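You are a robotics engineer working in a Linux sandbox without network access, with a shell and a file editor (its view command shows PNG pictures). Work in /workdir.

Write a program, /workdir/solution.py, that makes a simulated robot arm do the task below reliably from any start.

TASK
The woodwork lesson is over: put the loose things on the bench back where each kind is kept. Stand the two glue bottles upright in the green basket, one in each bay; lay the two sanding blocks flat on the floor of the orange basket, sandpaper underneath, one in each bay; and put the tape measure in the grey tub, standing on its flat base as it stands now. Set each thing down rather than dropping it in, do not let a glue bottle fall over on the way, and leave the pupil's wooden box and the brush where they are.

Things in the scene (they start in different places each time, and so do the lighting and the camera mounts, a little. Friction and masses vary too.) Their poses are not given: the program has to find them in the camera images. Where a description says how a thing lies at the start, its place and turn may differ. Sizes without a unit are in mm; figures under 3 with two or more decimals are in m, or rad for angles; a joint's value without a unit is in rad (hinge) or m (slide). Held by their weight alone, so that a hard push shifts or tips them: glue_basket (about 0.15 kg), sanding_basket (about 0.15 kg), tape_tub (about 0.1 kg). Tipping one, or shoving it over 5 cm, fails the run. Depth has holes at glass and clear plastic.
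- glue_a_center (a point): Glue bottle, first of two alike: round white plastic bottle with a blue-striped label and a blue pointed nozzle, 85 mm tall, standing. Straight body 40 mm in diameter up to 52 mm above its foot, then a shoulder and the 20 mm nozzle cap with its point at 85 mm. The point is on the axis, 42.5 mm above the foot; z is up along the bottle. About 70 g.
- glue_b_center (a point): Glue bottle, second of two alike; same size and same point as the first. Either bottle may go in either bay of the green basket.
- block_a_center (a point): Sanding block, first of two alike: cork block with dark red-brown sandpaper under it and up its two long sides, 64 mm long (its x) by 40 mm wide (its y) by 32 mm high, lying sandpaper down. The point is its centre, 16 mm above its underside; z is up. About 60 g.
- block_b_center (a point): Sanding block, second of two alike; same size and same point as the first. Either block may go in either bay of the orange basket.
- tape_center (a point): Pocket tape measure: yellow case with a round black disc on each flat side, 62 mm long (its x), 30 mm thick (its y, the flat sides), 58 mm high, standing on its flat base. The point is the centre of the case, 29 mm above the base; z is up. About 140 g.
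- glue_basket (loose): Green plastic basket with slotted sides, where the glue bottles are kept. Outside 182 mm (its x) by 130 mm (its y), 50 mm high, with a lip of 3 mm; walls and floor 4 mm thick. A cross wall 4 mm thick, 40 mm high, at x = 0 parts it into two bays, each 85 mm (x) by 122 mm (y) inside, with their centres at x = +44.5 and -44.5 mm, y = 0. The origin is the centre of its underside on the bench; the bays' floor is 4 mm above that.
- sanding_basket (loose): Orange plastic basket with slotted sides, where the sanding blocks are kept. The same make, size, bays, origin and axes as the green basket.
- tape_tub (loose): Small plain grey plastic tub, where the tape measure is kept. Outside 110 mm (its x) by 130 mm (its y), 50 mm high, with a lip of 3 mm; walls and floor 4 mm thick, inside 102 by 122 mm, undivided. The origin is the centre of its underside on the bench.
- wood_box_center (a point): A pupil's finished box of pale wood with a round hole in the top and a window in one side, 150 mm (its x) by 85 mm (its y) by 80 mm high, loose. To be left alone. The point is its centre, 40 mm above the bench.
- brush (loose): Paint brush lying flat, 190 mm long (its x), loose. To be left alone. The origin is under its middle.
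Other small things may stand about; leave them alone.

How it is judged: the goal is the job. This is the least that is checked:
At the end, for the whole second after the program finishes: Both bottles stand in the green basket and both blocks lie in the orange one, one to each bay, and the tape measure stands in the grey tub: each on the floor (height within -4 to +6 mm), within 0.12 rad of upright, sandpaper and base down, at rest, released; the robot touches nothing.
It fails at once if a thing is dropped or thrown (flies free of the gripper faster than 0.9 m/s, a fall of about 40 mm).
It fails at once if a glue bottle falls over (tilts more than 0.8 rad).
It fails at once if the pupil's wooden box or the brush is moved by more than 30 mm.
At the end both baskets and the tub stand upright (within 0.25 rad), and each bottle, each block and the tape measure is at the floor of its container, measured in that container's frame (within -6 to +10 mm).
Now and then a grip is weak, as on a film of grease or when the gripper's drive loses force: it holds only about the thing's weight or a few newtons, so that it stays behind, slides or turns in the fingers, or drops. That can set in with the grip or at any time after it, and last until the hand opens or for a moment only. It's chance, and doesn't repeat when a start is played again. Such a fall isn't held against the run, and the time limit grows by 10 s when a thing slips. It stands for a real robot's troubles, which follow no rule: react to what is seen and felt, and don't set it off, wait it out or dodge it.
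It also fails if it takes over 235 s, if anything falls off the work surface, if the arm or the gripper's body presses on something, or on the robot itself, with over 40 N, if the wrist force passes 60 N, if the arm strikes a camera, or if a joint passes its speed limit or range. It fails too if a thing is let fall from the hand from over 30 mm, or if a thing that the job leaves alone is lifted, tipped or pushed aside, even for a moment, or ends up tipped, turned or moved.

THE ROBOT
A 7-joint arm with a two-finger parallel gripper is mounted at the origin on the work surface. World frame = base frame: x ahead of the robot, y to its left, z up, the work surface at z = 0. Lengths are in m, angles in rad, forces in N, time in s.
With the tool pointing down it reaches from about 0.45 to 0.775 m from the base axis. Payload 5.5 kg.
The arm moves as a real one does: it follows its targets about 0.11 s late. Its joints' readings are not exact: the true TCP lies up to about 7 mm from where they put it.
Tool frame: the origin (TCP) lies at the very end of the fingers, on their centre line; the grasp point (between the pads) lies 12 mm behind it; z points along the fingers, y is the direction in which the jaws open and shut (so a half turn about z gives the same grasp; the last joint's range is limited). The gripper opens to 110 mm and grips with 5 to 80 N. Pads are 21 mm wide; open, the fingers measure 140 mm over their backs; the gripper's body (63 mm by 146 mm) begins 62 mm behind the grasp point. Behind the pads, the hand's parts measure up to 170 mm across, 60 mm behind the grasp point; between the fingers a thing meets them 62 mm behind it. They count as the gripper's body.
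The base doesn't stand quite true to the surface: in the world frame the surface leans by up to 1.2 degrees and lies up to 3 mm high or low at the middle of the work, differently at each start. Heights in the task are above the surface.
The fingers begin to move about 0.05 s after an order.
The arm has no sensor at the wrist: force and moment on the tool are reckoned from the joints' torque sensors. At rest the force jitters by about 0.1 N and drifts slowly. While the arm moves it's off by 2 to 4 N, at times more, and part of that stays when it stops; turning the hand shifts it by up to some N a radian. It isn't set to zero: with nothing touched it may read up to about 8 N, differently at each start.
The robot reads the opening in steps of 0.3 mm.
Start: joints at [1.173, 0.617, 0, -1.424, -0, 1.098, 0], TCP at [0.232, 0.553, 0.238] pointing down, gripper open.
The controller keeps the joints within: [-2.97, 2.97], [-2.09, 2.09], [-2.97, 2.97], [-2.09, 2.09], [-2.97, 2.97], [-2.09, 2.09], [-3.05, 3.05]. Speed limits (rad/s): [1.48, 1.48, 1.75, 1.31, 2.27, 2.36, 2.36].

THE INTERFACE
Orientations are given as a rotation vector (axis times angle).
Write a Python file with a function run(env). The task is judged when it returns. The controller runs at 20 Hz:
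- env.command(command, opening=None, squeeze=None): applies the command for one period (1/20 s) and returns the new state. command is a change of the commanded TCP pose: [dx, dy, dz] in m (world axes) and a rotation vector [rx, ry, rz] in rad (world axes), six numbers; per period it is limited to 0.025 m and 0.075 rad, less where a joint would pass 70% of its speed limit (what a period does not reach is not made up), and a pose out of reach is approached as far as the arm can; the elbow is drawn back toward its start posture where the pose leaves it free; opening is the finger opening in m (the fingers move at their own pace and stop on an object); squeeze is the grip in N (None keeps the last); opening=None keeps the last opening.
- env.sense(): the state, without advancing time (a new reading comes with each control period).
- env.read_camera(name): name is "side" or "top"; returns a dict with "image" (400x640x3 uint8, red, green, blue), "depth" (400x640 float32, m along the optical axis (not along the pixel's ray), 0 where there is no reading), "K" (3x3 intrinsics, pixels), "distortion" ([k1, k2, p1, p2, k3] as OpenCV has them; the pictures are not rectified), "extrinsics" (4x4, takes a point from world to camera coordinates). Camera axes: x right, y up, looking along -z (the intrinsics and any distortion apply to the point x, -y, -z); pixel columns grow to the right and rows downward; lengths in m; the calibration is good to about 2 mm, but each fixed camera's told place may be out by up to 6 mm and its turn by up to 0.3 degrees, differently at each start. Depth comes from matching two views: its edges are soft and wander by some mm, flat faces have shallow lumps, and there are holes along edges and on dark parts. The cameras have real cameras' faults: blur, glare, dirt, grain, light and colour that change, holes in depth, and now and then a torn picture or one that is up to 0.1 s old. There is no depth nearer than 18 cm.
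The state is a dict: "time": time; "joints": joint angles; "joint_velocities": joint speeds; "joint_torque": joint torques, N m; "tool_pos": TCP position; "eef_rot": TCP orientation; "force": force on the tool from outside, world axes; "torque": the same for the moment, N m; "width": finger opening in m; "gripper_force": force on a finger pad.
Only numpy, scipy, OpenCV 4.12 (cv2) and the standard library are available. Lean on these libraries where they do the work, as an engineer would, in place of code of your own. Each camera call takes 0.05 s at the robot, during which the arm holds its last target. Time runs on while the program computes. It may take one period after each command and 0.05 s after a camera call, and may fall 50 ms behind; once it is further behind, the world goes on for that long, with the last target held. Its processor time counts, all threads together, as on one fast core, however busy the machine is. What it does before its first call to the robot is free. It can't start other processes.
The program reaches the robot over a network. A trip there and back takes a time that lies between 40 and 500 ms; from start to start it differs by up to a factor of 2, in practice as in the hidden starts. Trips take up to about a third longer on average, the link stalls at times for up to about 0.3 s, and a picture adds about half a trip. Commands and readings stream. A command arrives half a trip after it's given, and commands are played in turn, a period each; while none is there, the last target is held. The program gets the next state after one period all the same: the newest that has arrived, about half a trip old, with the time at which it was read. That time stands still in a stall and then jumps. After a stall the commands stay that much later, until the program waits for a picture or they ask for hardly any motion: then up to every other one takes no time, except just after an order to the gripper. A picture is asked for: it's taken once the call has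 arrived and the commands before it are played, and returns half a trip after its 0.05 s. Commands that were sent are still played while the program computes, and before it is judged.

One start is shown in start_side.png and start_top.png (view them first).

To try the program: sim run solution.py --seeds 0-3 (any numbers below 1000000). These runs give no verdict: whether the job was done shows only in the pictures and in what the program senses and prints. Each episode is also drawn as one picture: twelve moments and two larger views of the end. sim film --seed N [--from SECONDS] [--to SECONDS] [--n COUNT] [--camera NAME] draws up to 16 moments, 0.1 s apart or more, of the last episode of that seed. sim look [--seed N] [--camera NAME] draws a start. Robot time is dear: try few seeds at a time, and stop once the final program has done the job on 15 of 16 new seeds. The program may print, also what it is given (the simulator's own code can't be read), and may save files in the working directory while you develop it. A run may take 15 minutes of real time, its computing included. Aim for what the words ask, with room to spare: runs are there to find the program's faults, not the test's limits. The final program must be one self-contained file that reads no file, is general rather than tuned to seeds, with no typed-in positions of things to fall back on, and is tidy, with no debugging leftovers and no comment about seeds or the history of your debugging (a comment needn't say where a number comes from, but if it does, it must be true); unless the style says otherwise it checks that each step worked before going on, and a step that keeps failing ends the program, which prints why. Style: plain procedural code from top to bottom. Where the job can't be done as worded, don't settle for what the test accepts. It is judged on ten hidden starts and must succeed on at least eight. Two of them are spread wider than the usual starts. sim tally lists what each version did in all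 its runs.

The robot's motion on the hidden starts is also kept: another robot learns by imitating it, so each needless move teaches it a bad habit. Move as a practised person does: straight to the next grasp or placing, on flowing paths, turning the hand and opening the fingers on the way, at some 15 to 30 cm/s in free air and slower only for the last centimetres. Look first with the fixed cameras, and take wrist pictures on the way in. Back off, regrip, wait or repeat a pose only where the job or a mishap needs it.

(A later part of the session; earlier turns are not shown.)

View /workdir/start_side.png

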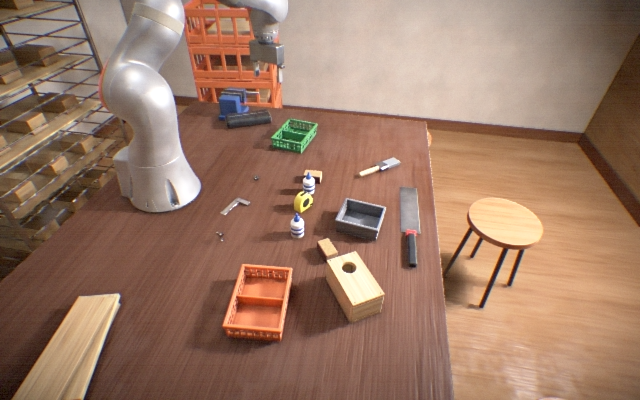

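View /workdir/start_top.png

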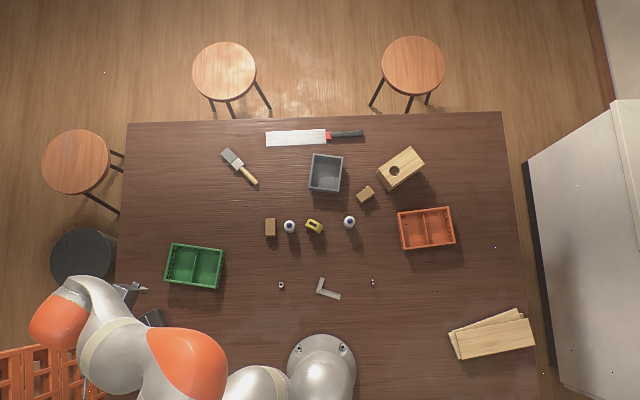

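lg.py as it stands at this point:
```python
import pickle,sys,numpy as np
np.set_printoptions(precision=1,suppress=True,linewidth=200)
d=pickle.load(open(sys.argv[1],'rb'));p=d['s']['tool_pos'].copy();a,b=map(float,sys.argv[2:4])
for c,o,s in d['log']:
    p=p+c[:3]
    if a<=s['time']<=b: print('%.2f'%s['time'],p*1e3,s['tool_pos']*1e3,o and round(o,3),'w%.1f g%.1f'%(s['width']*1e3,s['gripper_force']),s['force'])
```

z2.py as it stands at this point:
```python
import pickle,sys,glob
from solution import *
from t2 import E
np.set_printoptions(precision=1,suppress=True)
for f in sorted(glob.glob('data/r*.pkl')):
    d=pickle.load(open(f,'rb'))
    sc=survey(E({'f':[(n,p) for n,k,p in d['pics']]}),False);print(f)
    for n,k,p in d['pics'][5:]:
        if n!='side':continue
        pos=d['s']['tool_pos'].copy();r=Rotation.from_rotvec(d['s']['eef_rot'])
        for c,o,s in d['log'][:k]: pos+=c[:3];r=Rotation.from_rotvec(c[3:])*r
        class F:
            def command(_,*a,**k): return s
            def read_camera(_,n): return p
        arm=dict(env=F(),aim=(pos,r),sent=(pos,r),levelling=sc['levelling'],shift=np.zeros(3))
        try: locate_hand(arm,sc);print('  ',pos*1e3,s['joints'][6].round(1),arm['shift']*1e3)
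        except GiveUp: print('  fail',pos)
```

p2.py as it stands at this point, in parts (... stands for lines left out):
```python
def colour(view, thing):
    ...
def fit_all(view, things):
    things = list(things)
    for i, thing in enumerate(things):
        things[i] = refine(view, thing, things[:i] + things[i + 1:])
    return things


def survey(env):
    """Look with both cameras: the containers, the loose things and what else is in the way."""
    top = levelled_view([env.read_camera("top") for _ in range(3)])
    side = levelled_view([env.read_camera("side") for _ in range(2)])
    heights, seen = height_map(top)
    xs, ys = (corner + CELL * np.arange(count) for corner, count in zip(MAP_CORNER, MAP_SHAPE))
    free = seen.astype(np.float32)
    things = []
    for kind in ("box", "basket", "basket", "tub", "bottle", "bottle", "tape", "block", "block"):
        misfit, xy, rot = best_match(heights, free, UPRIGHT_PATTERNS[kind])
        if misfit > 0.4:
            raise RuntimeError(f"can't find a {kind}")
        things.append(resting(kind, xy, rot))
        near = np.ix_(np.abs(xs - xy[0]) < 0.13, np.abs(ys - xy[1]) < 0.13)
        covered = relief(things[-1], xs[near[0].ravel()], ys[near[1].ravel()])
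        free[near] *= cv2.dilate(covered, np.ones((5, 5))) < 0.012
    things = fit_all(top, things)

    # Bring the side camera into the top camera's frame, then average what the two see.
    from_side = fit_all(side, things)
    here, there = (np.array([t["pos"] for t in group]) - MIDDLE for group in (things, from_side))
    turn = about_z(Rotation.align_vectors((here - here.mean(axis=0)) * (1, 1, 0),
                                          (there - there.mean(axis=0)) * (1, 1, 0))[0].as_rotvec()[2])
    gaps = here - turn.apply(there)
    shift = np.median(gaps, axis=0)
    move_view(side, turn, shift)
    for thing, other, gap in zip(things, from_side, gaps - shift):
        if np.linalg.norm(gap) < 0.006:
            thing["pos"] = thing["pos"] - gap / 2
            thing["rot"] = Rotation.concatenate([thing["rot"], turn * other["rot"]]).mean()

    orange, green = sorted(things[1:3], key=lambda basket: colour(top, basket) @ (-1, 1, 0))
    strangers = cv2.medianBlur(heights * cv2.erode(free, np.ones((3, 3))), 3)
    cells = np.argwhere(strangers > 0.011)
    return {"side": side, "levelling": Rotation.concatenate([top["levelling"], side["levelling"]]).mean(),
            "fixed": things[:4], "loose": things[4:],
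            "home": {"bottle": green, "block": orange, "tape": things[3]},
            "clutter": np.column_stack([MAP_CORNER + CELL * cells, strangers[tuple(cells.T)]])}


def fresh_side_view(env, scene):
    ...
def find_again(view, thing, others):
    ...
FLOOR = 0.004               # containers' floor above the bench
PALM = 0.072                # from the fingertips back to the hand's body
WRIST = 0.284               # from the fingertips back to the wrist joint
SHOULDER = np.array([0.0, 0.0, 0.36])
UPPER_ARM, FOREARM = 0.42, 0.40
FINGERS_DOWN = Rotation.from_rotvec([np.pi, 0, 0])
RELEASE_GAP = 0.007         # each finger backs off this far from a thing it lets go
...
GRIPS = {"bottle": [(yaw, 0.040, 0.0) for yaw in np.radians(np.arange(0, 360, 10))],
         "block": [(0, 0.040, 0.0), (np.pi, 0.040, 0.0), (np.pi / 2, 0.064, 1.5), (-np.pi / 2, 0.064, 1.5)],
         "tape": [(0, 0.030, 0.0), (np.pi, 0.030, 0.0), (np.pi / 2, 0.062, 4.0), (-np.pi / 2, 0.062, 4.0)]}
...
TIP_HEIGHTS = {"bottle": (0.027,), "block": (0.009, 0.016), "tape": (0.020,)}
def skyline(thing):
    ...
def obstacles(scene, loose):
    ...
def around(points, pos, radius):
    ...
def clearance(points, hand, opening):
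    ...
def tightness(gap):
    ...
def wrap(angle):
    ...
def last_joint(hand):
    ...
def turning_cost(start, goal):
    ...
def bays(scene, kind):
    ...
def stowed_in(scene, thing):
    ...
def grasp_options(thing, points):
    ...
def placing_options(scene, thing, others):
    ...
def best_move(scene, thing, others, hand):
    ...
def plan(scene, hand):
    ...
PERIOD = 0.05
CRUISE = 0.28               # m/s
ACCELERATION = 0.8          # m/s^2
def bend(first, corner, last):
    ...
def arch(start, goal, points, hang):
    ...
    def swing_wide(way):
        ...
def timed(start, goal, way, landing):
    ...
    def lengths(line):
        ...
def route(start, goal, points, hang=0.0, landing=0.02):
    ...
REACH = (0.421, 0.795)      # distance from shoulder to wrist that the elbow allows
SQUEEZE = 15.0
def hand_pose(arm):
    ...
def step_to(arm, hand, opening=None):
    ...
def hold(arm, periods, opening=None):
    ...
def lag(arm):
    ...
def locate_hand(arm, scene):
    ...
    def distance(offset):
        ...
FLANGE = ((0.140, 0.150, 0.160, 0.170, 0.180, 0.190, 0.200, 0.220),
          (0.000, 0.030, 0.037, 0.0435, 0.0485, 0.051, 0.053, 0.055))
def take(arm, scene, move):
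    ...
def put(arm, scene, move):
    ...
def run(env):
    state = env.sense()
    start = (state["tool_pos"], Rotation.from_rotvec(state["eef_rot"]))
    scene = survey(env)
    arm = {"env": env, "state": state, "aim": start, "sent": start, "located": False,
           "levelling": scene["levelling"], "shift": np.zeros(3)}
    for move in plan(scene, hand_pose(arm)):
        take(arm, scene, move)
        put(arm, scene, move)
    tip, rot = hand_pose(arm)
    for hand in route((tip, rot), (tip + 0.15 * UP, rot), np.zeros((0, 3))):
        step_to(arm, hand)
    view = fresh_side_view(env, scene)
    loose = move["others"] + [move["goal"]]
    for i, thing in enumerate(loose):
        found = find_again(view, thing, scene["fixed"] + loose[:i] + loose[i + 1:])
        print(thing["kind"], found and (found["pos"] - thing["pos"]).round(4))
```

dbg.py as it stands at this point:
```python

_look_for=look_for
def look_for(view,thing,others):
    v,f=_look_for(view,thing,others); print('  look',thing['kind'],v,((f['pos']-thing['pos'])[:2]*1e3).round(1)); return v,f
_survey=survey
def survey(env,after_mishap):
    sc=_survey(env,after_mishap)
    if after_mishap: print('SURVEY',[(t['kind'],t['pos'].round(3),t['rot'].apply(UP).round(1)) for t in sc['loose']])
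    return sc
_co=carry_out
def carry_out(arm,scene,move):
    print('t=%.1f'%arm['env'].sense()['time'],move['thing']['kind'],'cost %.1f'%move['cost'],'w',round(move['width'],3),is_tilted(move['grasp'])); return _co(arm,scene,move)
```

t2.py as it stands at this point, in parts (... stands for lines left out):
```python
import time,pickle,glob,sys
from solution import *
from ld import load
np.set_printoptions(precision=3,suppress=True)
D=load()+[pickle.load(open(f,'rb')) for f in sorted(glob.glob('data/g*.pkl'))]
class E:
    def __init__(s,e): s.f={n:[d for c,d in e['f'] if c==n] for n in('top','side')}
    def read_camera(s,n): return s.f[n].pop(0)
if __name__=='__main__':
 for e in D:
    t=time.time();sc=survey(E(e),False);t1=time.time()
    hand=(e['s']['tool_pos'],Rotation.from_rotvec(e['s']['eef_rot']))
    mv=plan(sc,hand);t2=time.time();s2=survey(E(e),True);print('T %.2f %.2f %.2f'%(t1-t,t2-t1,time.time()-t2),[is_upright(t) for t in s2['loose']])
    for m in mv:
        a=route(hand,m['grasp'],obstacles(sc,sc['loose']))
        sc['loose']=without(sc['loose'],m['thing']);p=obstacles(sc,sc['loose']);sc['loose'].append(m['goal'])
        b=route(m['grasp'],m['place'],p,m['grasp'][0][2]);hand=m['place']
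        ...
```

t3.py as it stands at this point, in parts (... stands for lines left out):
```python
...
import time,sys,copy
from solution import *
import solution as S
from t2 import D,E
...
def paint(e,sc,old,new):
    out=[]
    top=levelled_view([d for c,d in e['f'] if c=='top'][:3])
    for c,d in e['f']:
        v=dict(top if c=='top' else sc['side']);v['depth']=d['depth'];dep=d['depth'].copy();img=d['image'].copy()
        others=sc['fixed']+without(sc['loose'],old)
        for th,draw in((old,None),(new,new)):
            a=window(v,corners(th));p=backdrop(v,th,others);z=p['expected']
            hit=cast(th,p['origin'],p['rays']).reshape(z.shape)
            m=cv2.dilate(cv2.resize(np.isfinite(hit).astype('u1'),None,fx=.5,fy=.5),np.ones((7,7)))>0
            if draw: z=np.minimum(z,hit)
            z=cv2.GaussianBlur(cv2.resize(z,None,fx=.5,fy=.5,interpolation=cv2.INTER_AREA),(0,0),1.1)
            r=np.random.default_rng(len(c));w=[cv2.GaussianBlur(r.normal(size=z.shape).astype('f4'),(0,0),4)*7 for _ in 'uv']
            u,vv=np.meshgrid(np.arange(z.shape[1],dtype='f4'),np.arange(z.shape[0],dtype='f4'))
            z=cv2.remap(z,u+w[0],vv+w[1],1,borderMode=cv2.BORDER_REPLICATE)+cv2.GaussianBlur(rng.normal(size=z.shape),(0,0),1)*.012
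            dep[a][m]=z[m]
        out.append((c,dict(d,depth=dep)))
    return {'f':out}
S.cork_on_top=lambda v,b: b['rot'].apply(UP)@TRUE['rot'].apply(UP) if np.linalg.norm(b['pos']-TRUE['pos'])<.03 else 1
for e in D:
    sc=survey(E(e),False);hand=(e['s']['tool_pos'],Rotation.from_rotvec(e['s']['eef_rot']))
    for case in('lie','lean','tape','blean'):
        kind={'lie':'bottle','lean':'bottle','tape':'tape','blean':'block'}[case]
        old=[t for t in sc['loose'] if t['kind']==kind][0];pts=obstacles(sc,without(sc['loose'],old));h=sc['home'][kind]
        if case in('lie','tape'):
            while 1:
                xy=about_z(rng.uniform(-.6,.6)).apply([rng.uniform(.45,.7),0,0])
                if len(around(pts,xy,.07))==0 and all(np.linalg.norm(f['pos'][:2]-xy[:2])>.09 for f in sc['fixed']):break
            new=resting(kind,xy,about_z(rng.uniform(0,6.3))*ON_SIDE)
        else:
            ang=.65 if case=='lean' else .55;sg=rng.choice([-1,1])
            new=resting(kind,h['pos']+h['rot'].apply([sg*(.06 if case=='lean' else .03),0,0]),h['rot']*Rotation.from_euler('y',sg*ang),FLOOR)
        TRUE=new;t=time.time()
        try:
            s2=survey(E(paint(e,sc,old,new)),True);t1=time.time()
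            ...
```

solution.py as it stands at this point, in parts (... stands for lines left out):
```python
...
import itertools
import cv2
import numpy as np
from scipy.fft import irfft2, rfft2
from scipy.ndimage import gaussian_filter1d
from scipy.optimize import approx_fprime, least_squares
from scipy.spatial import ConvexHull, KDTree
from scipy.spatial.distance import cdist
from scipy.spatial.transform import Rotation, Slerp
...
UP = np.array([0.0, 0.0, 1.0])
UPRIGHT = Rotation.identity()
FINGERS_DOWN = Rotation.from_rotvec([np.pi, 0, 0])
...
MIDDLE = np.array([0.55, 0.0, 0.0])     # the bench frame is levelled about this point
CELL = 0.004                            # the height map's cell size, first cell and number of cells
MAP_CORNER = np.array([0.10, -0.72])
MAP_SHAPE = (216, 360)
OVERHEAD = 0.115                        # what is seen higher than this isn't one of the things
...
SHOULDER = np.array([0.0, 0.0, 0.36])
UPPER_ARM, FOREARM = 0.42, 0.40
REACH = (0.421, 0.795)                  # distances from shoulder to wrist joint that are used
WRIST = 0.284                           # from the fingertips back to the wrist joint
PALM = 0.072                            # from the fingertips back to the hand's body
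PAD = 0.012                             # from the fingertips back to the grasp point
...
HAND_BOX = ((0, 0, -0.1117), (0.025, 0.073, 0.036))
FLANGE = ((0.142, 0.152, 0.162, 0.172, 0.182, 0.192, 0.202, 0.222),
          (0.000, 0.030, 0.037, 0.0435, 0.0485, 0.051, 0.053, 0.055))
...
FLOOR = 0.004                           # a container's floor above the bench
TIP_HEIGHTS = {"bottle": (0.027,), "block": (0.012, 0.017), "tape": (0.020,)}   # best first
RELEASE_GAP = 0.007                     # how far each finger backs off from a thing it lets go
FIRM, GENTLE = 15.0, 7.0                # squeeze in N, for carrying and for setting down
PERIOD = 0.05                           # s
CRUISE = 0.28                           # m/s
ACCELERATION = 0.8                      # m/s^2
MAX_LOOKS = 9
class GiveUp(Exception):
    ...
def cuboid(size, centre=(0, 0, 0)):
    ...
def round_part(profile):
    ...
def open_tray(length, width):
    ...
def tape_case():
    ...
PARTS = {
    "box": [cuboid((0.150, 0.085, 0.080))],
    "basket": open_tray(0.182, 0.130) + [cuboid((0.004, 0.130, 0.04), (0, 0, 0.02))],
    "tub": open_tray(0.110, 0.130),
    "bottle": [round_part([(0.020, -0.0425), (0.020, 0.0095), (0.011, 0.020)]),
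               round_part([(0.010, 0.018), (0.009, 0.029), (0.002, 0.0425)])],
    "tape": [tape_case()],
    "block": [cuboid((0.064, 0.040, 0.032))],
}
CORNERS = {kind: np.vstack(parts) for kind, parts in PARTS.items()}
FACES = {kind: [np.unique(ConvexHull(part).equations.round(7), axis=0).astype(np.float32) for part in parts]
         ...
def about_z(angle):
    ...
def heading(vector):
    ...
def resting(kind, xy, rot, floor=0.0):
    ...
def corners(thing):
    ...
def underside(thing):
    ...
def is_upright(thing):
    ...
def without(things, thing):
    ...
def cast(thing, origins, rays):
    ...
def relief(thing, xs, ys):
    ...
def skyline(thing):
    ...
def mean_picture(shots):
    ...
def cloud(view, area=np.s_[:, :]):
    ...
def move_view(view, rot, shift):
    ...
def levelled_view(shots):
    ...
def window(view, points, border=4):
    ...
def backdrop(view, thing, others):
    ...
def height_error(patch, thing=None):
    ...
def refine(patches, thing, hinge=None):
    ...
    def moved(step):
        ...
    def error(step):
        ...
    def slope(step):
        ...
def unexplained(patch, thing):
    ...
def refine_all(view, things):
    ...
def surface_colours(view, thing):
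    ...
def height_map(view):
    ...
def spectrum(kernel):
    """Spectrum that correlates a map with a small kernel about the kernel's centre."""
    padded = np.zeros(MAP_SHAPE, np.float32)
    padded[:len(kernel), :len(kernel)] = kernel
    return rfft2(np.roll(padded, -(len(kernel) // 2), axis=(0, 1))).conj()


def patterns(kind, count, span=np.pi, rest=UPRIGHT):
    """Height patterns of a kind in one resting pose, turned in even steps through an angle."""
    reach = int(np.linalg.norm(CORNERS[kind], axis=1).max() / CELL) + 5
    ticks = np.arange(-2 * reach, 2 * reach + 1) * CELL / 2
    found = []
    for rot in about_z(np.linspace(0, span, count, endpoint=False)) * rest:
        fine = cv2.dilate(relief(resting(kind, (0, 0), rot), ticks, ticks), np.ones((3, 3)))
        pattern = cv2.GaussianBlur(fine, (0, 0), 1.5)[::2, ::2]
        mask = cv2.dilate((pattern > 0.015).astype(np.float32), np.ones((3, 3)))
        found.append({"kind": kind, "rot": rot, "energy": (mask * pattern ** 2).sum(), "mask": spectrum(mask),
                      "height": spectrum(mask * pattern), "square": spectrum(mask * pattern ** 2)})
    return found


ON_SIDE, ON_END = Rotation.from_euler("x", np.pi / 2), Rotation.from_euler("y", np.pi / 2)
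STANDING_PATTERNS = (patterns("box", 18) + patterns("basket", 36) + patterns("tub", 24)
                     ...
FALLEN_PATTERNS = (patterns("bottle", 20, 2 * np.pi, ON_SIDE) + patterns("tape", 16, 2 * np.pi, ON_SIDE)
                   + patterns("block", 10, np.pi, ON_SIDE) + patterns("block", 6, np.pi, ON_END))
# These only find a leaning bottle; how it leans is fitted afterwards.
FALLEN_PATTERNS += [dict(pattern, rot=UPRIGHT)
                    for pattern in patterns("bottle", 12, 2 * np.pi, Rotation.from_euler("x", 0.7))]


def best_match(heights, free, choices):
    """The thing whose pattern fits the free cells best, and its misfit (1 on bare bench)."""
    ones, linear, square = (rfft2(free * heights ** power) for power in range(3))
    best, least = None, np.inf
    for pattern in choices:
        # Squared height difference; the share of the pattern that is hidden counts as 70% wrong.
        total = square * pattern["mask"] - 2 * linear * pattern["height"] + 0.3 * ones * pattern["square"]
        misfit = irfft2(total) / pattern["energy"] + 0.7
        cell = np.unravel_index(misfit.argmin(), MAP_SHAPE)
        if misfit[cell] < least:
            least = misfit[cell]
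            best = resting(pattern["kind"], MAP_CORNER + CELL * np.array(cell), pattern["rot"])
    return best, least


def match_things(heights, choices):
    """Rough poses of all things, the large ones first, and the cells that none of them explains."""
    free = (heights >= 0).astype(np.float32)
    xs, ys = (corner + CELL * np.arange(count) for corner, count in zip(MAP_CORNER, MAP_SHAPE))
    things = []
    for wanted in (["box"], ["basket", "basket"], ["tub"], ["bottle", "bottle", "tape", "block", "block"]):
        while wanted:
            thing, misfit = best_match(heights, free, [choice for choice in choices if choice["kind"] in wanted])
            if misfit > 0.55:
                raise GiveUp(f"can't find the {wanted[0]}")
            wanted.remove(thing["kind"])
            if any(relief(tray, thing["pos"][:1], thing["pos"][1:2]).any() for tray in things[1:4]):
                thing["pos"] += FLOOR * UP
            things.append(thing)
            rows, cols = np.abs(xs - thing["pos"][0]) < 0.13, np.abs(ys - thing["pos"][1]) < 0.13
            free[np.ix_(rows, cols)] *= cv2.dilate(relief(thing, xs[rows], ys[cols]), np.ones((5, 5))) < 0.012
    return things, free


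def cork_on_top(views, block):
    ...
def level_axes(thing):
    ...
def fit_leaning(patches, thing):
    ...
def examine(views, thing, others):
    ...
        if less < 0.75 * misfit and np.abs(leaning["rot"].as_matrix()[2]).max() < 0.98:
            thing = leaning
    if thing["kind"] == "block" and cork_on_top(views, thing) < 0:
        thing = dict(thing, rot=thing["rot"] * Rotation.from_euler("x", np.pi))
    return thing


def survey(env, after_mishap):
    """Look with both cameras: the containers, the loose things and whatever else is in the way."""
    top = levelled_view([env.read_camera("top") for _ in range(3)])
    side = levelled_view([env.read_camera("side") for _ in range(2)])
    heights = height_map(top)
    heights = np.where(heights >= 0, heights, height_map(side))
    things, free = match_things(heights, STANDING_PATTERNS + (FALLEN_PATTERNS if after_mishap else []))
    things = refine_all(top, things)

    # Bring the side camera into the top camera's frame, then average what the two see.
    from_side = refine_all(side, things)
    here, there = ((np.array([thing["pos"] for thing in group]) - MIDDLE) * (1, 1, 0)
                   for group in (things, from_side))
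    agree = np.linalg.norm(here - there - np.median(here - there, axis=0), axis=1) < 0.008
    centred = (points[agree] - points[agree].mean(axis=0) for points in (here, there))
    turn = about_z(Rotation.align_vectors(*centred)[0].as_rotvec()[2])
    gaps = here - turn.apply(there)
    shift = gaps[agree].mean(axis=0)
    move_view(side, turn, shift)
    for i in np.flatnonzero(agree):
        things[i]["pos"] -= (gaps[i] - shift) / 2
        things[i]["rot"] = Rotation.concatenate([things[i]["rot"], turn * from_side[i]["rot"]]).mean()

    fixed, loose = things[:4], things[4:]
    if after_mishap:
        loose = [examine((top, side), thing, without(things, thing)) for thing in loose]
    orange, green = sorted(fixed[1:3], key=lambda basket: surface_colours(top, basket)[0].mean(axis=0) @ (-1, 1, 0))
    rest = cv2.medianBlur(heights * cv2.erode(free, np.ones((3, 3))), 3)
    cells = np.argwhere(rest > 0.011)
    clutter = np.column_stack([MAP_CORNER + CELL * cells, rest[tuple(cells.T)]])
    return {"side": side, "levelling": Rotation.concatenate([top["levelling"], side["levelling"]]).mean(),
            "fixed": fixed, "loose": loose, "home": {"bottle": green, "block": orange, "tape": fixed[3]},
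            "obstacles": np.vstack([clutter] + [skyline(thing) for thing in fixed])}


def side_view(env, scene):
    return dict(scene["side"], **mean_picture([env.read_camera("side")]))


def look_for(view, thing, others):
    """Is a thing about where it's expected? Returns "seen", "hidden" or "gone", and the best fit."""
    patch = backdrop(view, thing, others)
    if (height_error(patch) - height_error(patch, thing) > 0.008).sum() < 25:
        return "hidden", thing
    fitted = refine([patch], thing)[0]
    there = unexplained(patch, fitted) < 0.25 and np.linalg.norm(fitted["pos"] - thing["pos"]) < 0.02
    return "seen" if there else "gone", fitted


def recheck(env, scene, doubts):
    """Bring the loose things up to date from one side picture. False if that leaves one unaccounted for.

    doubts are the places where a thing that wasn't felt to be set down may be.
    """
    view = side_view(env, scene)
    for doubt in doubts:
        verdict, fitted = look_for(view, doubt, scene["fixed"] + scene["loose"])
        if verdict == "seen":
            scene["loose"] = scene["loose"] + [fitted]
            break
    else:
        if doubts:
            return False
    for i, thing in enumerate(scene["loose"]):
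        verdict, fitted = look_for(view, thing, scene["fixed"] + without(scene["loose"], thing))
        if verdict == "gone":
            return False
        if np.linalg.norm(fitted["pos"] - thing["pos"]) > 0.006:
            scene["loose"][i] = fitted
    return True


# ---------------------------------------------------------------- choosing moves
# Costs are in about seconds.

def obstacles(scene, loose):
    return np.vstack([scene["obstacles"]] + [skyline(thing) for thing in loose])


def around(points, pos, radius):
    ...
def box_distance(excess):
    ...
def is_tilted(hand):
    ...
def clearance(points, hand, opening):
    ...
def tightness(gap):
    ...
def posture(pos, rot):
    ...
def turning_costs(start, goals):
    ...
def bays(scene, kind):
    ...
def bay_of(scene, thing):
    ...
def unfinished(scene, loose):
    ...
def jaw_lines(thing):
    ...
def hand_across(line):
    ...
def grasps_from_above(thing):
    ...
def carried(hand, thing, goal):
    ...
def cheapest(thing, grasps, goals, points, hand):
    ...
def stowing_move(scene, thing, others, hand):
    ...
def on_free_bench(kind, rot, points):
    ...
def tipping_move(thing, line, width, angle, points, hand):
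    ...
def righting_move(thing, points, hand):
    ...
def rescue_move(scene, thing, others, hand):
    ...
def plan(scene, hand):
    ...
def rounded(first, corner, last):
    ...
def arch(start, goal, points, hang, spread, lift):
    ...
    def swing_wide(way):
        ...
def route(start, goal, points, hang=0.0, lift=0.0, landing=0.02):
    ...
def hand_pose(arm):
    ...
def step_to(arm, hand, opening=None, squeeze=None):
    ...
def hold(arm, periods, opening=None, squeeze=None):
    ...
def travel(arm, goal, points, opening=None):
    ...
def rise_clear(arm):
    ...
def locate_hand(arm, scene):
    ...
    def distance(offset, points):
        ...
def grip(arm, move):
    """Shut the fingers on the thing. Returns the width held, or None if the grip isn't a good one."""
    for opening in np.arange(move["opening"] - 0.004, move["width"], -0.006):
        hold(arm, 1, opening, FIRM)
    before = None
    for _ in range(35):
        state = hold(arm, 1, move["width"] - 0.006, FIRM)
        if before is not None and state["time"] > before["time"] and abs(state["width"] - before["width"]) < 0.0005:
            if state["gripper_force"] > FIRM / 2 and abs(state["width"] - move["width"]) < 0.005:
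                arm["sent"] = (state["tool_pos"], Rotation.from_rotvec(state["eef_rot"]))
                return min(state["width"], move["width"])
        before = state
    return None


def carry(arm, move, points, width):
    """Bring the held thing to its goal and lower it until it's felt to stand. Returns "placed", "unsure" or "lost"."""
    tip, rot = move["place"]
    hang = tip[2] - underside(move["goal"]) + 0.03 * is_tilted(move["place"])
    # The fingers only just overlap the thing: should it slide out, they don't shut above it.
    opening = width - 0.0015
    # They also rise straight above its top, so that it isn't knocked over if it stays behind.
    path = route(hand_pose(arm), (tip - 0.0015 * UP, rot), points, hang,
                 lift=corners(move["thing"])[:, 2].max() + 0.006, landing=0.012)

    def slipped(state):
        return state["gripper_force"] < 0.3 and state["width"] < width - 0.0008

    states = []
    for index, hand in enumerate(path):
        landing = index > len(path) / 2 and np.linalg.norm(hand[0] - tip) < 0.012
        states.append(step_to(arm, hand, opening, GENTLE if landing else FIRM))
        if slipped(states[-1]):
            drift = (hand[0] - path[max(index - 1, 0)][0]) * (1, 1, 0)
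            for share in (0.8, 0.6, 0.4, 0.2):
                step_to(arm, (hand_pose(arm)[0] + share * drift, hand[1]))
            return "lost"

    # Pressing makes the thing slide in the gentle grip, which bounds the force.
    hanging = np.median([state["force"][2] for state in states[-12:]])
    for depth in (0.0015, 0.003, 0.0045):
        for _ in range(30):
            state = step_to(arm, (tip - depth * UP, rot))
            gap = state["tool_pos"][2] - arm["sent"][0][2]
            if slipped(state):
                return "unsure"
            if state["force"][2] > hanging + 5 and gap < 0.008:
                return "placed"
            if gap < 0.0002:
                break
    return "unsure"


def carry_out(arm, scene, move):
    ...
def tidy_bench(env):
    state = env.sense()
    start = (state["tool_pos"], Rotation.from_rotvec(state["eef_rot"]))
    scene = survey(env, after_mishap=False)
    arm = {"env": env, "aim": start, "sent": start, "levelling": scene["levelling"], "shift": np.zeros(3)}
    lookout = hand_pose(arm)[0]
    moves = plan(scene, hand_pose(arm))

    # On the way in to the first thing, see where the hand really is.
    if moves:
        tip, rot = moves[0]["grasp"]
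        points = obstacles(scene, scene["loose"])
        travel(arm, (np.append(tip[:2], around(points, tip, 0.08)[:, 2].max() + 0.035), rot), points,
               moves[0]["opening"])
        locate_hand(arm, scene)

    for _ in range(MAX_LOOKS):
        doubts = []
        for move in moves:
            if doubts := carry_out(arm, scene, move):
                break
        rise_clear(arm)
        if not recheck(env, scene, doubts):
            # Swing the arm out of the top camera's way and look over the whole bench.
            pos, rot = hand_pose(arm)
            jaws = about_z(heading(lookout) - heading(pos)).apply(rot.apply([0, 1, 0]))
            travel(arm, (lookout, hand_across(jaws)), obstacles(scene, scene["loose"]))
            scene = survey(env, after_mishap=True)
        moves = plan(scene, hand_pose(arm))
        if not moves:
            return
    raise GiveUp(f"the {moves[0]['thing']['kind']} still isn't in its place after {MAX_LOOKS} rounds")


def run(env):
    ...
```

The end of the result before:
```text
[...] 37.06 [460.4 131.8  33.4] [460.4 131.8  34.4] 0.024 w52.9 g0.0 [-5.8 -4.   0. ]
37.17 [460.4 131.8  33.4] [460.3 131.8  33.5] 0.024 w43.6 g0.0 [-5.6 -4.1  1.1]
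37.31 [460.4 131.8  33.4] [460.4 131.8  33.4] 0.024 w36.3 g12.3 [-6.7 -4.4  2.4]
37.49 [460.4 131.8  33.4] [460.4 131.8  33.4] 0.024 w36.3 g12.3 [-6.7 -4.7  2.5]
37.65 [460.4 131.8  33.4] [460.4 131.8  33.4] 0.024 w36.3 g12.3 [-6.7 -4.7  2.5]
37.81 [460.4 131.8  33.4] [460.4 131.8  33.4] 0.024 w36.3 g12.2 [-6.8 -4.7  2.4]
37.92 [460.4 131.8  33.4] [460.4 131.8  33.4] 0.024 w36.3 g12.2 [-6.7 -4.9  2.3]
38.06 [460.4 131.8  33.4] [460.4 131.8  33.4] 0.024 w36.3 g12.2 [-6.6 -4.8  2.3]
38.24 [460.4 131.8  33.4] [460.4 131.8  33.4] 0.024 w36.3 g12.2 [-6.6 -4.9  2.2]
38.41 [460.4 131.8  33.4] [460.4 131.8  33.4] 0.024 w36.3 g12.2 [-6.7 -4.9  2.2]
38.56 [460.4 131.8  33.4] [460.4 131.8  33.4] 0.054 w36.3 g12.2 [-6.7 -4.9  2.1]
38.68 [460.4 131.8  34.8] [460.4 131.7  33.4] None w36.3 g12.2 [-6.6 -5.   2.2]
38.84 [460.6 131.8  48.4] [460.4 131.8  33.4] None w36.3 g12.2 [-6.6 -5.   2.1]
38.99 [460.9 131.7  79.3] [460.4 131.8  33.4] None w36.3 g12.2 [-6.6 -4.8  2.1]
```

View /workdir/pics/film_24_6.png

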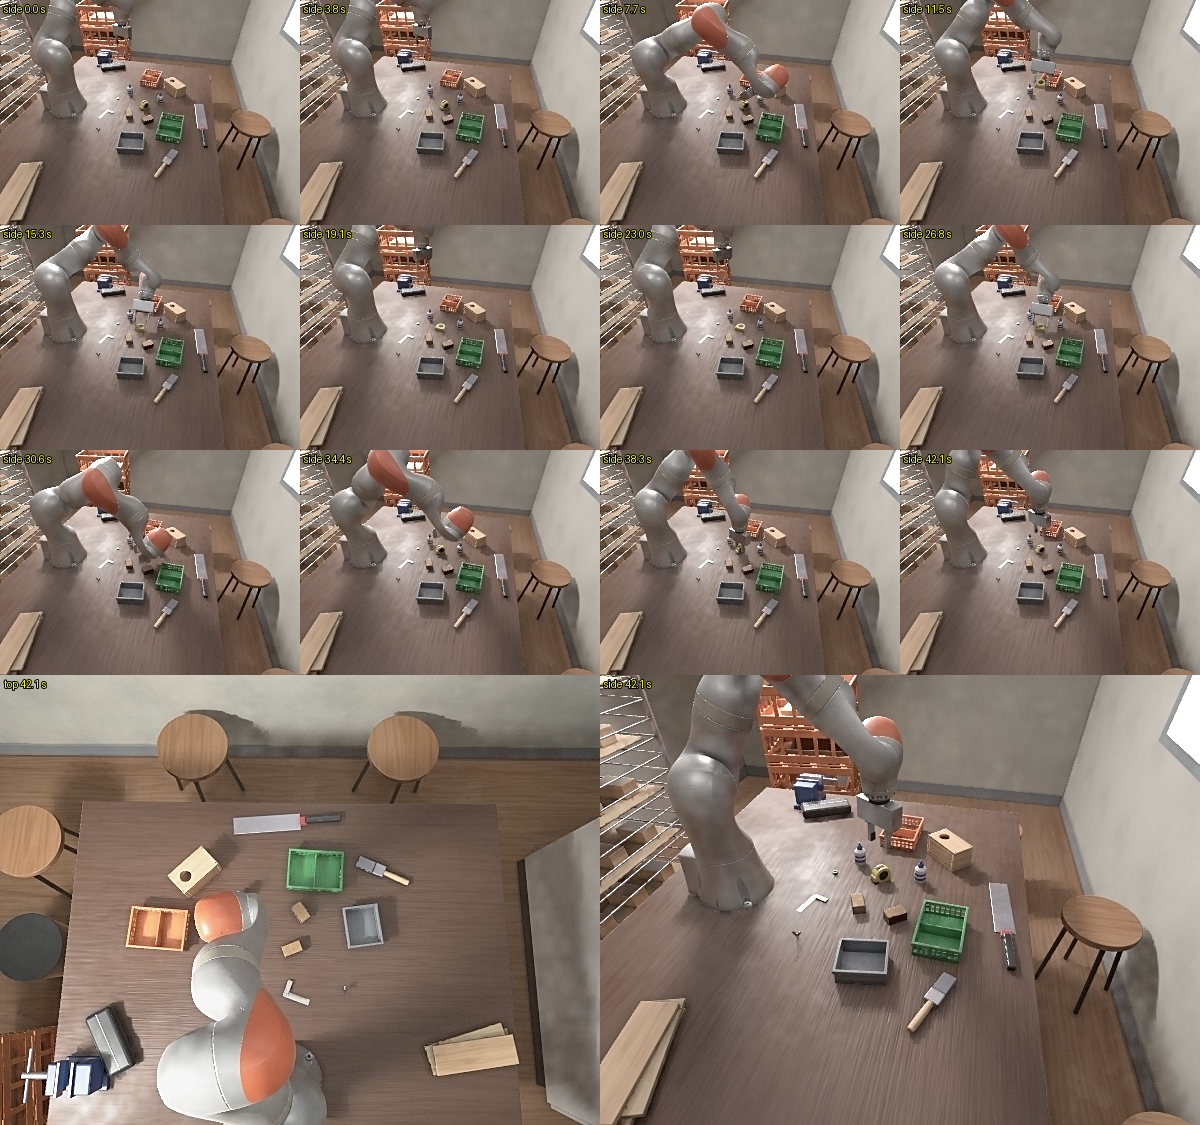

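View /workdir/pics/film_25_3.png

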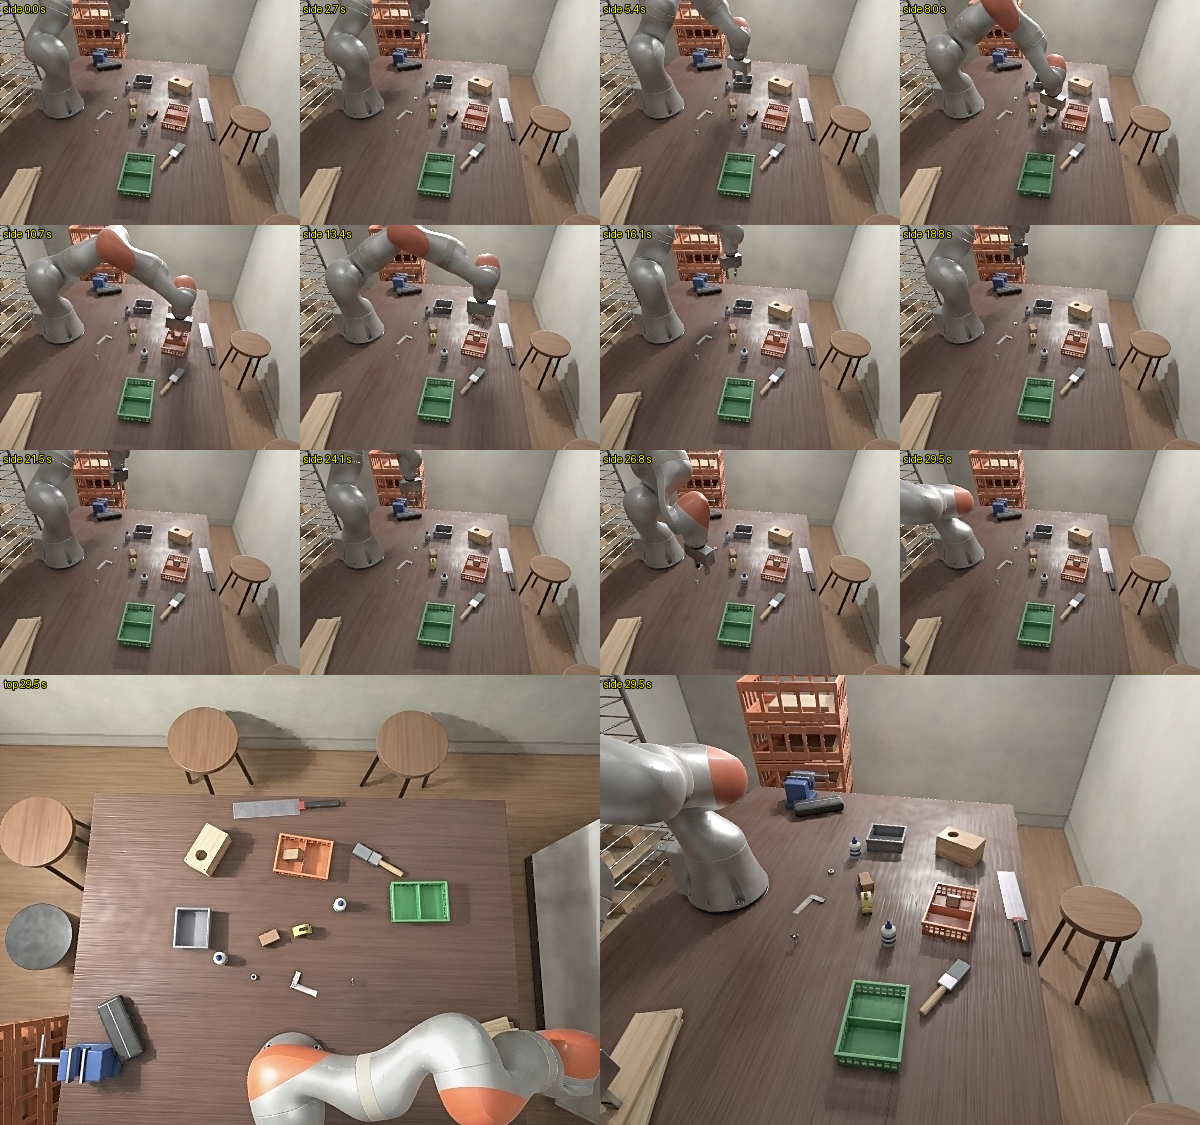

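```bash
cd /workdir; python3 lg.py data/r53960361.pkl 6 13 | cut -c1-110 | awk 'NR%3==0'; python3 z2.py | tail -22
```

View /workdir/pics/part_3_4.png

```text
6.33 [611.3  92.3  76.2] [608.7  90.8  84. ] 0.088 w87.9 g0.0 [-3.6  2.8  0.9]
6.48 [612.4  93.   53.3] [608.8  90.9  83.8] 0.088 w87.9 g0.0 [-3.6  2.7  1.3]
6.61 [612.1  93.   35.1] [609.9  91.5  80.9] 0.088 w87.9 g0.0 [-3.8  1.9  3.2]
6.74 [612.   92.9  26.3] [612.3  92.8  68.4] 0.088 w87.9 g0.0 [-1.7  2.1  3.2]
6.91 [612.   92.9  22. ] [612.2  92.9  44. ] 0.088 w87.9 g0.0 [-2.   1.8 -0.1]
7.07 [612.   92.9  22. ] [612.   92.9  30.3] 0.072 w87.9 g0.0 [-3.   2.1  1. ]
7.22 [612.   92.9  22. ] [612.   92.9  24. ] 0.058 w87.9 g0.0 [-1.7  2.1  1. ]
7.38 [612.   92.9  22. ] [611.9  92.9  22. ] 0.058 w75.9 g0.0 [-1.4  2.8  1.3]
7.52 [612.   92.9  22. ] [612.   92.9  22. ] 0.058 w64.6 g14.7 [-1.9  2.6  1.4]
7.66 [612.   93.   25.9] [612.   92.9  22. ] 0.062 w64.6 g14.7 [-1.8  2.6  1.6]
7.78 [612.3  93.   46.6] [611.9  92.9  22. ] 0.062 w64.6 g14.7 [-1.8  2.6  1.5]
7.98 [612.8  93.1  84.1] [611.9  93.   23.6] 0.062 w64.6 g14.7 [-1.9  3.2 -1.2]
8.13 [612.9  93.7 121.3] [612.   92.9  37.1] 0.062 w64.6 g14.7 [-2.3  2.8 -3.7]
8.27 [604.4 103.8 140.5] [612.5  93.   63.6] 0.062 w64.6 g14.7 [-2.8  2.8 -1.6]
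8.43 [591.5 118.9 150.4] [613.2  93.4 106.5] 0.062 w64.6 g14.7 [-2.   3.3  0.3]
8.57 [576.5 136.2 156.7] [609.6  98.1 130.9] 0.062 w64.6 g14.7 [-2.2  1.   0.1]
8.71 [560.  155.2 160.8] [599.9 109.5 144.4] 0.062 w64.6 g14.7 [-2.9  1.9 -0.3]
8.88 [543.6 174.1 163.6] [584.  127.9 153.8] 0.062 w64.6 g14.7 [-1.9  3.   0.4]
9.03 [527.9 192.2 166.2] [568.1 146.2 159. ] 0.062 w64.6 g14.7 [-3.8  2.2 -1.8]
9.18 [512.8 209.7 168.7] [552.9 163.8 162.1] 0.062 w64.6 g14.7 [-5.2  4.1 -1.2]
9.30 [498.2 226.5 171.1] [540.6 177.8 164.2] 0.062 w64.6 g14.7 [-4.4  3.1 -2.2]
9.47 [483.9 243.  173.5] [523.4 197.6 167. ] 0.062 w64.6 g14.7 [-3.   3.1 -2.3]
9.62 [469.7 259.4 175.8] [508.5 214.8 169.5] 0.062 w64.6 g14.7 [-3.7  3.7 -3.3]
9.78 [455.3 276.  178.2] [492.3 233.4 172.1] 0.062 w64.6 g14.7 [-2.9  4.3 -4.2]
9.93 [440.5 293.1 180.6] [478.9 248.9 174.3] 0.062 w64.6 g14.7 [-3.2  6.5 -3.8]
10.08 [425.  310.9 181.9] [463.8 266.3 176.8] 0.062 w64.6 g14.7 [-2.9  6.  -4. ]
10.22 [408.7 329.6 180.6] [450.9 281.2 178.9] 0.062 w64.6 g14.7 [-2.2  5.8 -4.3]
10.38 [392.7 347.9 172.6] [434.2 300.4 181.1] 0.062 w64.6 g14.7 [-2.3  5.1 -5.4]
10.53 [385.8 355.4 149.1] [418.4 318.6 181.5] 0.062 w64.6 g14.7 [-2.   6.5 -4.8]
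10.63 [385.2 355.3 109.5] [407.5 331.2 179.8] 0.062 w64.6 g14.7 [-1.   4.8 -5.1]
10.83 [384.7 355.2  69.7] [389.1 352.2 163.6] 0.062 w64.6 g14.7 [-1.8  7.6 -3.2]
10.97 [384.3 355.2  44.7] [385.9 355.6 136.8] 0.062 w64.6 g14.7 [-0.2  7.5 -3.4]
11.13 [384.1 355.1  32.7] [385.1 355.5  92.5] 0.062 w64.6 g14.7 [-1.3  6.7 -5.2]
11.28 [384.1 355.1  27. ] [384.6 355.2  60.2] 0.062 w64.6 g14.7 [-1.   7.1 -6.5]
11.43 [384.  355.1  24.1] [384.2 355.1  40.3] 0.062 w64.9 g6.8 [-0.6  7.1 -5. ]
11.56 [384.  355.1  24.1] [384.1 355.1  31.3] None w64.9 g6.8 [-0.5  6.5 -5.8]
11.73 [384.  355.1  24.1] [384.  355.1  25.8] None w64.9 g6.8 [ 1.   6.7 -5.3]
11.88 [384.  355.1  24.1] [384.  355.1  24.2] None w64.9 g6.8 [ 0.9  6.6 -5.1]
12.03 [384.  355.1  22.6] [384.  355.1  24.1] None w64.9 g6.8 [ 1.1  6.7 -4.9]
12.18 [384.  355.1  22.6] [384.  355.1  24.1] None w64.9 g6.8 [ 1.1  6.8 -4.9]
12.33 [384.  355.1  22.6] [384.  355.1  22.9] None w64.9 g6.8 [ 1.2  6.7 -4.6]
12.47 [384.  355.1  21.1] [384.  355.1  22.6] None w64.9 g6.8 [ 1.1  7.  -4.3]
12.61 [384.  355.1  21.1] [384.  355.1  22.6] None w64.9 g6.8 [ 1.1  7.1 -4.4]
12.76 [384.  355.1  21.1] [384.  355.1  22.6] None w64.9 g6.8 [ 1.1  7.  -3.8]
12.93 [384.  355.1  21.1] [384.  355.1  21.3] None w63.9 g7.0 [ 0.2  7.  -3.5]
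data/r01981339.pkl
   [550.6  19.1 120.3] -0.8 [-6.6 -1.1  3.8]
   [ 404.3 -272.5  165.1] -2.0 [-5.9 -1.5  8.3]
data/r09764419.pkl
   [499.   71.7  93.7] 0.3 [ 1.5  6.6 12.2]
   [468.2 117.  158.3] 2.4 [ 6.1  2.6 10. ]
   [234.  559.8 249.7] 2.0 [4.3 2.3 8.3]
   [234.  559.8 249.7] 2.0 [ 4.7  2.  10.5]
  fail [0.5 0.1 0.2]
   [461.9 131.6 158.4] 2.3 [ 5.1  2.1 10.4]
data/r18240338.pkl
   [354.7 241.5 116.6] -0.0 [0.  1.9 1. ]
   [715.3  32.3 149.2] 1.8 [-0.4  3.9  6.8]
data/r24593109.pkl
   [538.9 -35.8 119.6] -0.8 [-2.5 -1.1  8.2]
   [505.5 456.2 184.4] 2.5 [-3.7  0.7 12.9]
data/r53960361.pkl
   [608.6  90.9  84. ] -0.6 [4.3 2.2 8. ]
   [385.8 355.4 154.5] 2.3 [ 1.2  3.6 13.1]
   [236.7 555.4 245.5] 1.9 [1.6 1.  7.3]
   [236.7 555.4 245.5] 1.9 [1.4 0.7 6. ]
   [382.2 354.1 154.6] 0.1 [1.5 3.2 8.9]
```

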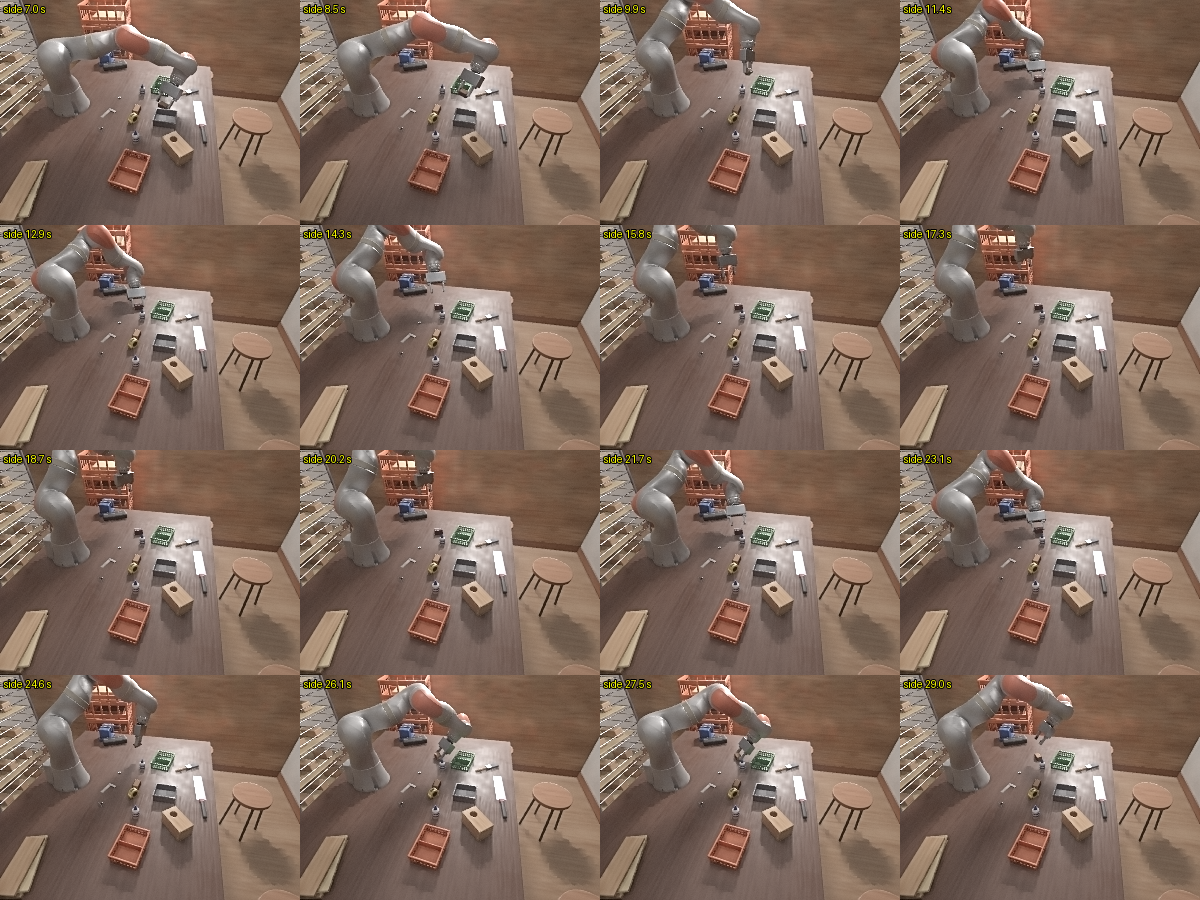

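```bash
cd /workdir; python3 - <<'E'
s=open('solution.py').read()
def rep(a,b):
    global s
    assert s.count(a)==1,a
    s=s.replace(a,b)
def between(a,b,new):
    global s
    i=s.index(a);j=s.index(b,i);s=s[:i]+new+s[j:]
between('def patterns(','def best_match','''def patterns(kind, count, span=np.pi, rest=UPRIGHT, lean=UPRIGHT):
    """Height patterns of a kind in one resting pose or leaning out of it, turned in even steps through an angle."""
    reach = int(np.linalg.norm(CORNERS[kind], axis=1).max() / CELL) + 5
    ticks = np.arange(-2 * reach, 2 * reach + 1) * CELL / 2
    found = []
    for rot in about_z(np.linspace(0, span, count, endpoint=False)) * rest:
        thing = resting(kind, (0, 0), rot * lean)
        fine = cv2.dilate(relief(thing, ticks, ticks), np.ones((3, 3)))
        pattern = cv2.GaussianBlur(fine, (0, 0), 1.5)[::2, ::2]
        mask = cv2.dilate((pattern > 0.015).astype(np.float32), np.ones((3, 3)))
        found.append({"kind": kind, "rot": rot, "handicap": 0.0 if is_upright(thing) else 0.06,
                      "energy": (mask * pattern ** 2).sum(), "mask": spectrum(mask),
                      "height": spectrum(mask * pattern), "square": spectrum(mask * pattern ** 2)})
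    return found


ON_SIDE, ON_END = Rotation.from_euler("x", np.pi / 2), Rotation.from_euler("y", np.pi / 2)
STANDING_PATTERNS = (patterns("box", 18) + patterns("basket", 36) + patterns("tub", 24)
                     + patterns("bottle", 1) + patterns("tape", 12) + patterns("block", 12))
FALLEN_PATTERNS = (patterns("bottle", 20, 2 * np.pi, ON_SIDE) + patterns("tape", 16, 2 * np.pi, ON_SIDE)
                   + patterns("block", 10, np.pi, ON_SIDE) + patterns("block", 6, np.pi, ON_END)
                   + patterns("bottle", 12, 2 * np.pi, lean=Rotation.from_euler("x", 0.7))
                   + patterns("tape", 12, 2 * np.pi, lean=Rotation.from_euler("x", 0.6))
                   + patterns("block", 12, 2 * np.pi, lean=Rotation.from_euler("y", 0.7)))


''')
rep('/ pattern["energy"] + 0.7\n','/ pattern["energy"] + 0.7 + pattern["handicap"]\n')
rep('''def match_things(heights, choices):
    """Rough poses of all things, the large ones first, and the cells that none of them explains."""
    free = (heights >= 0).astype(np.float32)
''','''def match_things(heights, usable, choices):
    """Rough poses of all things, the large ones first, and the usable cells that none of them explains."""
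    free = usable.astype(np.float32)
''')
rep('misfit > 0.55','misfit > 0.6')
rep('''def survey(env, after_mishap):
    """Look with both cameras: the containers, the loose things and whatever else is in the way."""
''','''def survey(env, earlier=None):
    """Look with both cameras: the containers, the loose things and whatever else is in the way.

    After a mishap, the earlier scene says which of the shapes on the bench are only clutter.
    """
''')
rep('''    things, free = match_things(heights, STANDING_PATTERNS + (FALLEN_PATTERNS if after_mishap else []))
''','''    if earlier is None:
        things, free = match_things(heights, heights >= 0, STANDING_PATTERNS)
        clutter = cv2.medianBlur(heights * cv2.erode(free, np.ones((3, 3))), 3)
    else:
        clutter = earlier["clutter"]
        things, _ = match_things(heights, (heights >= 0) & (clutter < 0.011), STANDING_PATTERNS + FALLEN_PATTERNS)
''')
rep('    if after_mishap:\n','    if earlier is not None:\n')
rep('''    rest = cv2.medianBlur(heights * cv2.erode(free, np.ones((3, 3))), 3)
    cells = np.argwhere(rest > 0.011)
    clutter = np.column_stack([MAP_CORNER + CELL * cells, rest[tuple(cells.T)]])
''','''    cells = np.argwhere(clutter >= 0.011)
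    standing_about = np.column_stack([MAP_CORNER + CELL * cells, clutter[tuple(cells.T)]])
''')
rep('"obstacles": np.vstack([clutter] +','"clutter": clutter, "obstacles": np.vstack([standing_about] +')
rep('survey(env, after_mishap=False)','survey(env)');rep('survey(env, after_mishap=True)','survey(env, scene)')
between('def look_for','# ---------------------------------------------------------------- choosing','''def look_for(view, thing, others):
    """Is a thing about where it's expected? Returns "seen", "hidden" or "gone", and its pose.

    One picture tells less than what was known before, so only a clear difference changes the pose.
    """
    patch = backdrop(view, thing, others)
    if (height_error(patch) - height_error(patch, thing) > 0.008).sum() < 25:
        return "hidden", thing
    fitted = refine([patch], thing)[0]
    moved = np.linalg.norm(fitted["pos"] - thing["pos"])
    there = unexplained(patch, fitted) < 0.25 and moved < 0.02
    return "seen" if there else "gone", fitted if moved > 0.005 else thing


def recheck(env, scene, doubts):
    """Bring the loose things up to date from one side picture. False if that leaves one unaccounted for.

    doubts are the poses that a thing may have which wasn't felt to be set down.
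    """
    view = side_view(env, scene)
    known = scene["loose"]
    sightings = [look_for(view, thing, scene["fixed"] + without(known, thing)) for thing in known]
    if any(verdict == "gone" for verdict, _ in sightings):
        return False
    sought = (look_for(view, doubt, scene["fixed"] + known) for doubt in doubts)
    found = [thing for verdict, thing in sought if verdict == "seen"][:1]
    if doubts and not found:
        return False
    scene["loose"] = [thing for _, thing in sightings] + found
    return True


''')
rep('abs(state["width"] - move["width"]) < 0.005','-0.004 < state["width"] - move["width"] < 0.007')
rep('    for depth in (0.0015, 0.003, 0.0045):\n','''    deepest = np.clip(tip[2] - underside(move["goal"]) - 0.014, 0.005, 0.01) if is_tilted(move["place"]) else 0.005
    for depth in np.arange(0.0015, deepest, 0.0015):
''')
open('solution.py','w').write(s)
s=open('dbg.py').read().replace('env,after_mishap):','env,after_mishap=None):');open('dbg.py','w').write(s)
s=open('t3.py').read().replace('E(e),False','E(e)').replace('new)),True)','new)),sc)');open('t3.py','w').write(s)
for f in('t2.py','z2.py'):
    s=open(f).read().replace('),False)','))').replace('E(e),True','E(e),sc');open(f,'w').write(s)
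E
OPENBLAS_NUM_THREADS=1 python3 t3.py 2 | sort | grep lean;(cat solution.py dbg.py sab.py; echo "_st['mode']=3"; cat wrap.py) > dev.py; sim run dev.py --seeds 3
```

```text
blean block pos 1.5 up 0.03 nonupright 1 cost 4.1 True t 2.1 0.0
blean block pos 1.5 up 0.08 nonupright 1 cost 4.9 True t 0.9 0.0
blean block pos 1.7 up 0.02 nonupright 1 cost 5.5 True t 1.6 0.0
blean block pos 1.8 up 0.02 nonupright 1 cost 4.3 True t 1.6 0.0
blean block pos 1.8 up 0.02 nonupright 1 cost 4.6 True t 1.6 0.0
blean block pos 2.1 up 0.07 nonupright 1 cost 5.8 True t 1.1 0.0
blean block pos 2.4 up 0.04 nonupright 1 cost 2.5 True t 1.0 0.0
blean block pos 2.6 up 0.01 nonupright 1 cost 4.8 True t 1.3 0.0
blean block pos 2.7 up 0.02 nonupright 1 cost 3.9 True t 1.6 0.0
blean block pos 3.5 up 0.05 nonupright 1 cost 4.5 True t 1.1 0.0
blean block pos 6.3 up 0.18 nonupright 1 cost 3.4 True t 1.2 0.0
lean bottle pos 0.8 up 0.07 nonupright 1 cost 4.8 True t 2.1 0.0
lean bottle pos 1.0 up 0.01 nonupright 1 cost 4.4 True t 1.9 0.0
lean bottle pos 1.2 up 0.12 nonupright 1 cost 3.5 True t 2.0 0.0
lean bottle pos 1.3 up 0.10 nonupright 1 cost 2.8 True t 1.7 0.0
lean bottle pos 1.6 up 0.06 nonupright 1 cost 4.3 True t 2.2 0.0
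lean bottle pos 1.9 up 0.04 nonupright 1 cost 3.9 True t 1.3 0.0
lean bottle pos 1.9 up 0.10 nonupright 1 cost 4.6 True t 2.0 0.0
lean bottle pos 2.0 up 0.06 nonupright 1 cost 4.5 True t 1.5 0.0
lean bottle pos 2.8 up 0.09 nonupright 1 cost 3.7 True t 1.5 0.0
lean bottle pos 2.8 up 0.10 nonupright 1 cost 4.4 True t 2.1 0.0
lean bottle pos 3.1 up 0.05 nonupright 1 cost 3.1 True t 1.2 0.0
seed 3: ran (31.22 s, 2.02 s of it while the program computed)
  peaks (forces smoothed over 0.04 s; joint_speed as a share of its limit): {'wrist_N': 14.06, 'joint_speed': 0.53}
  printed:
    t=6.9 block cost 2.5 w 0.04 False
      look tape seen [0. 0.]
      look block seen [0. 0.]
      look bottle seen [0. 0.]
      look bottle seen [0. 0.]
      look block gone [ -4.  -25.2]
      cork [np.float64(183.0), np.float64(126.0)]
      cork [np.float64(132.0), np.float64(26.0)]
    SURVEY [('block', array([0.428, 0.083, 0.016]), array([0., 0., 1.])), ('tape', array([ 0.454, -0.025,  0.029]), array([0., 0., 1.])), ('bottle', array([0.356, 0.242, 0.042]), array([0., 0., 1.])), ('bottle', array([ 0.544, -0.153,  0.042]), array([0., 0., 1.])), ('block', array([0.714, 0.011, 0.034]), array([0.1, 0.5, 0.8]))]
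    t=19.9 block cost 3.5 w 0.04 True
      look block seen [0. 0.]
      look tape seen [0. 0.]
      look bottle seen [0. 0.]
      look bottle seen [0. 0.]
      look block seen [0. 0.]
    ALL UPRIGHT, left: 5
    everything is put away
    data/r18240338.pkl
seed 3 drawn, picture: /workdir/pics/film_26_3.png
1 run
```

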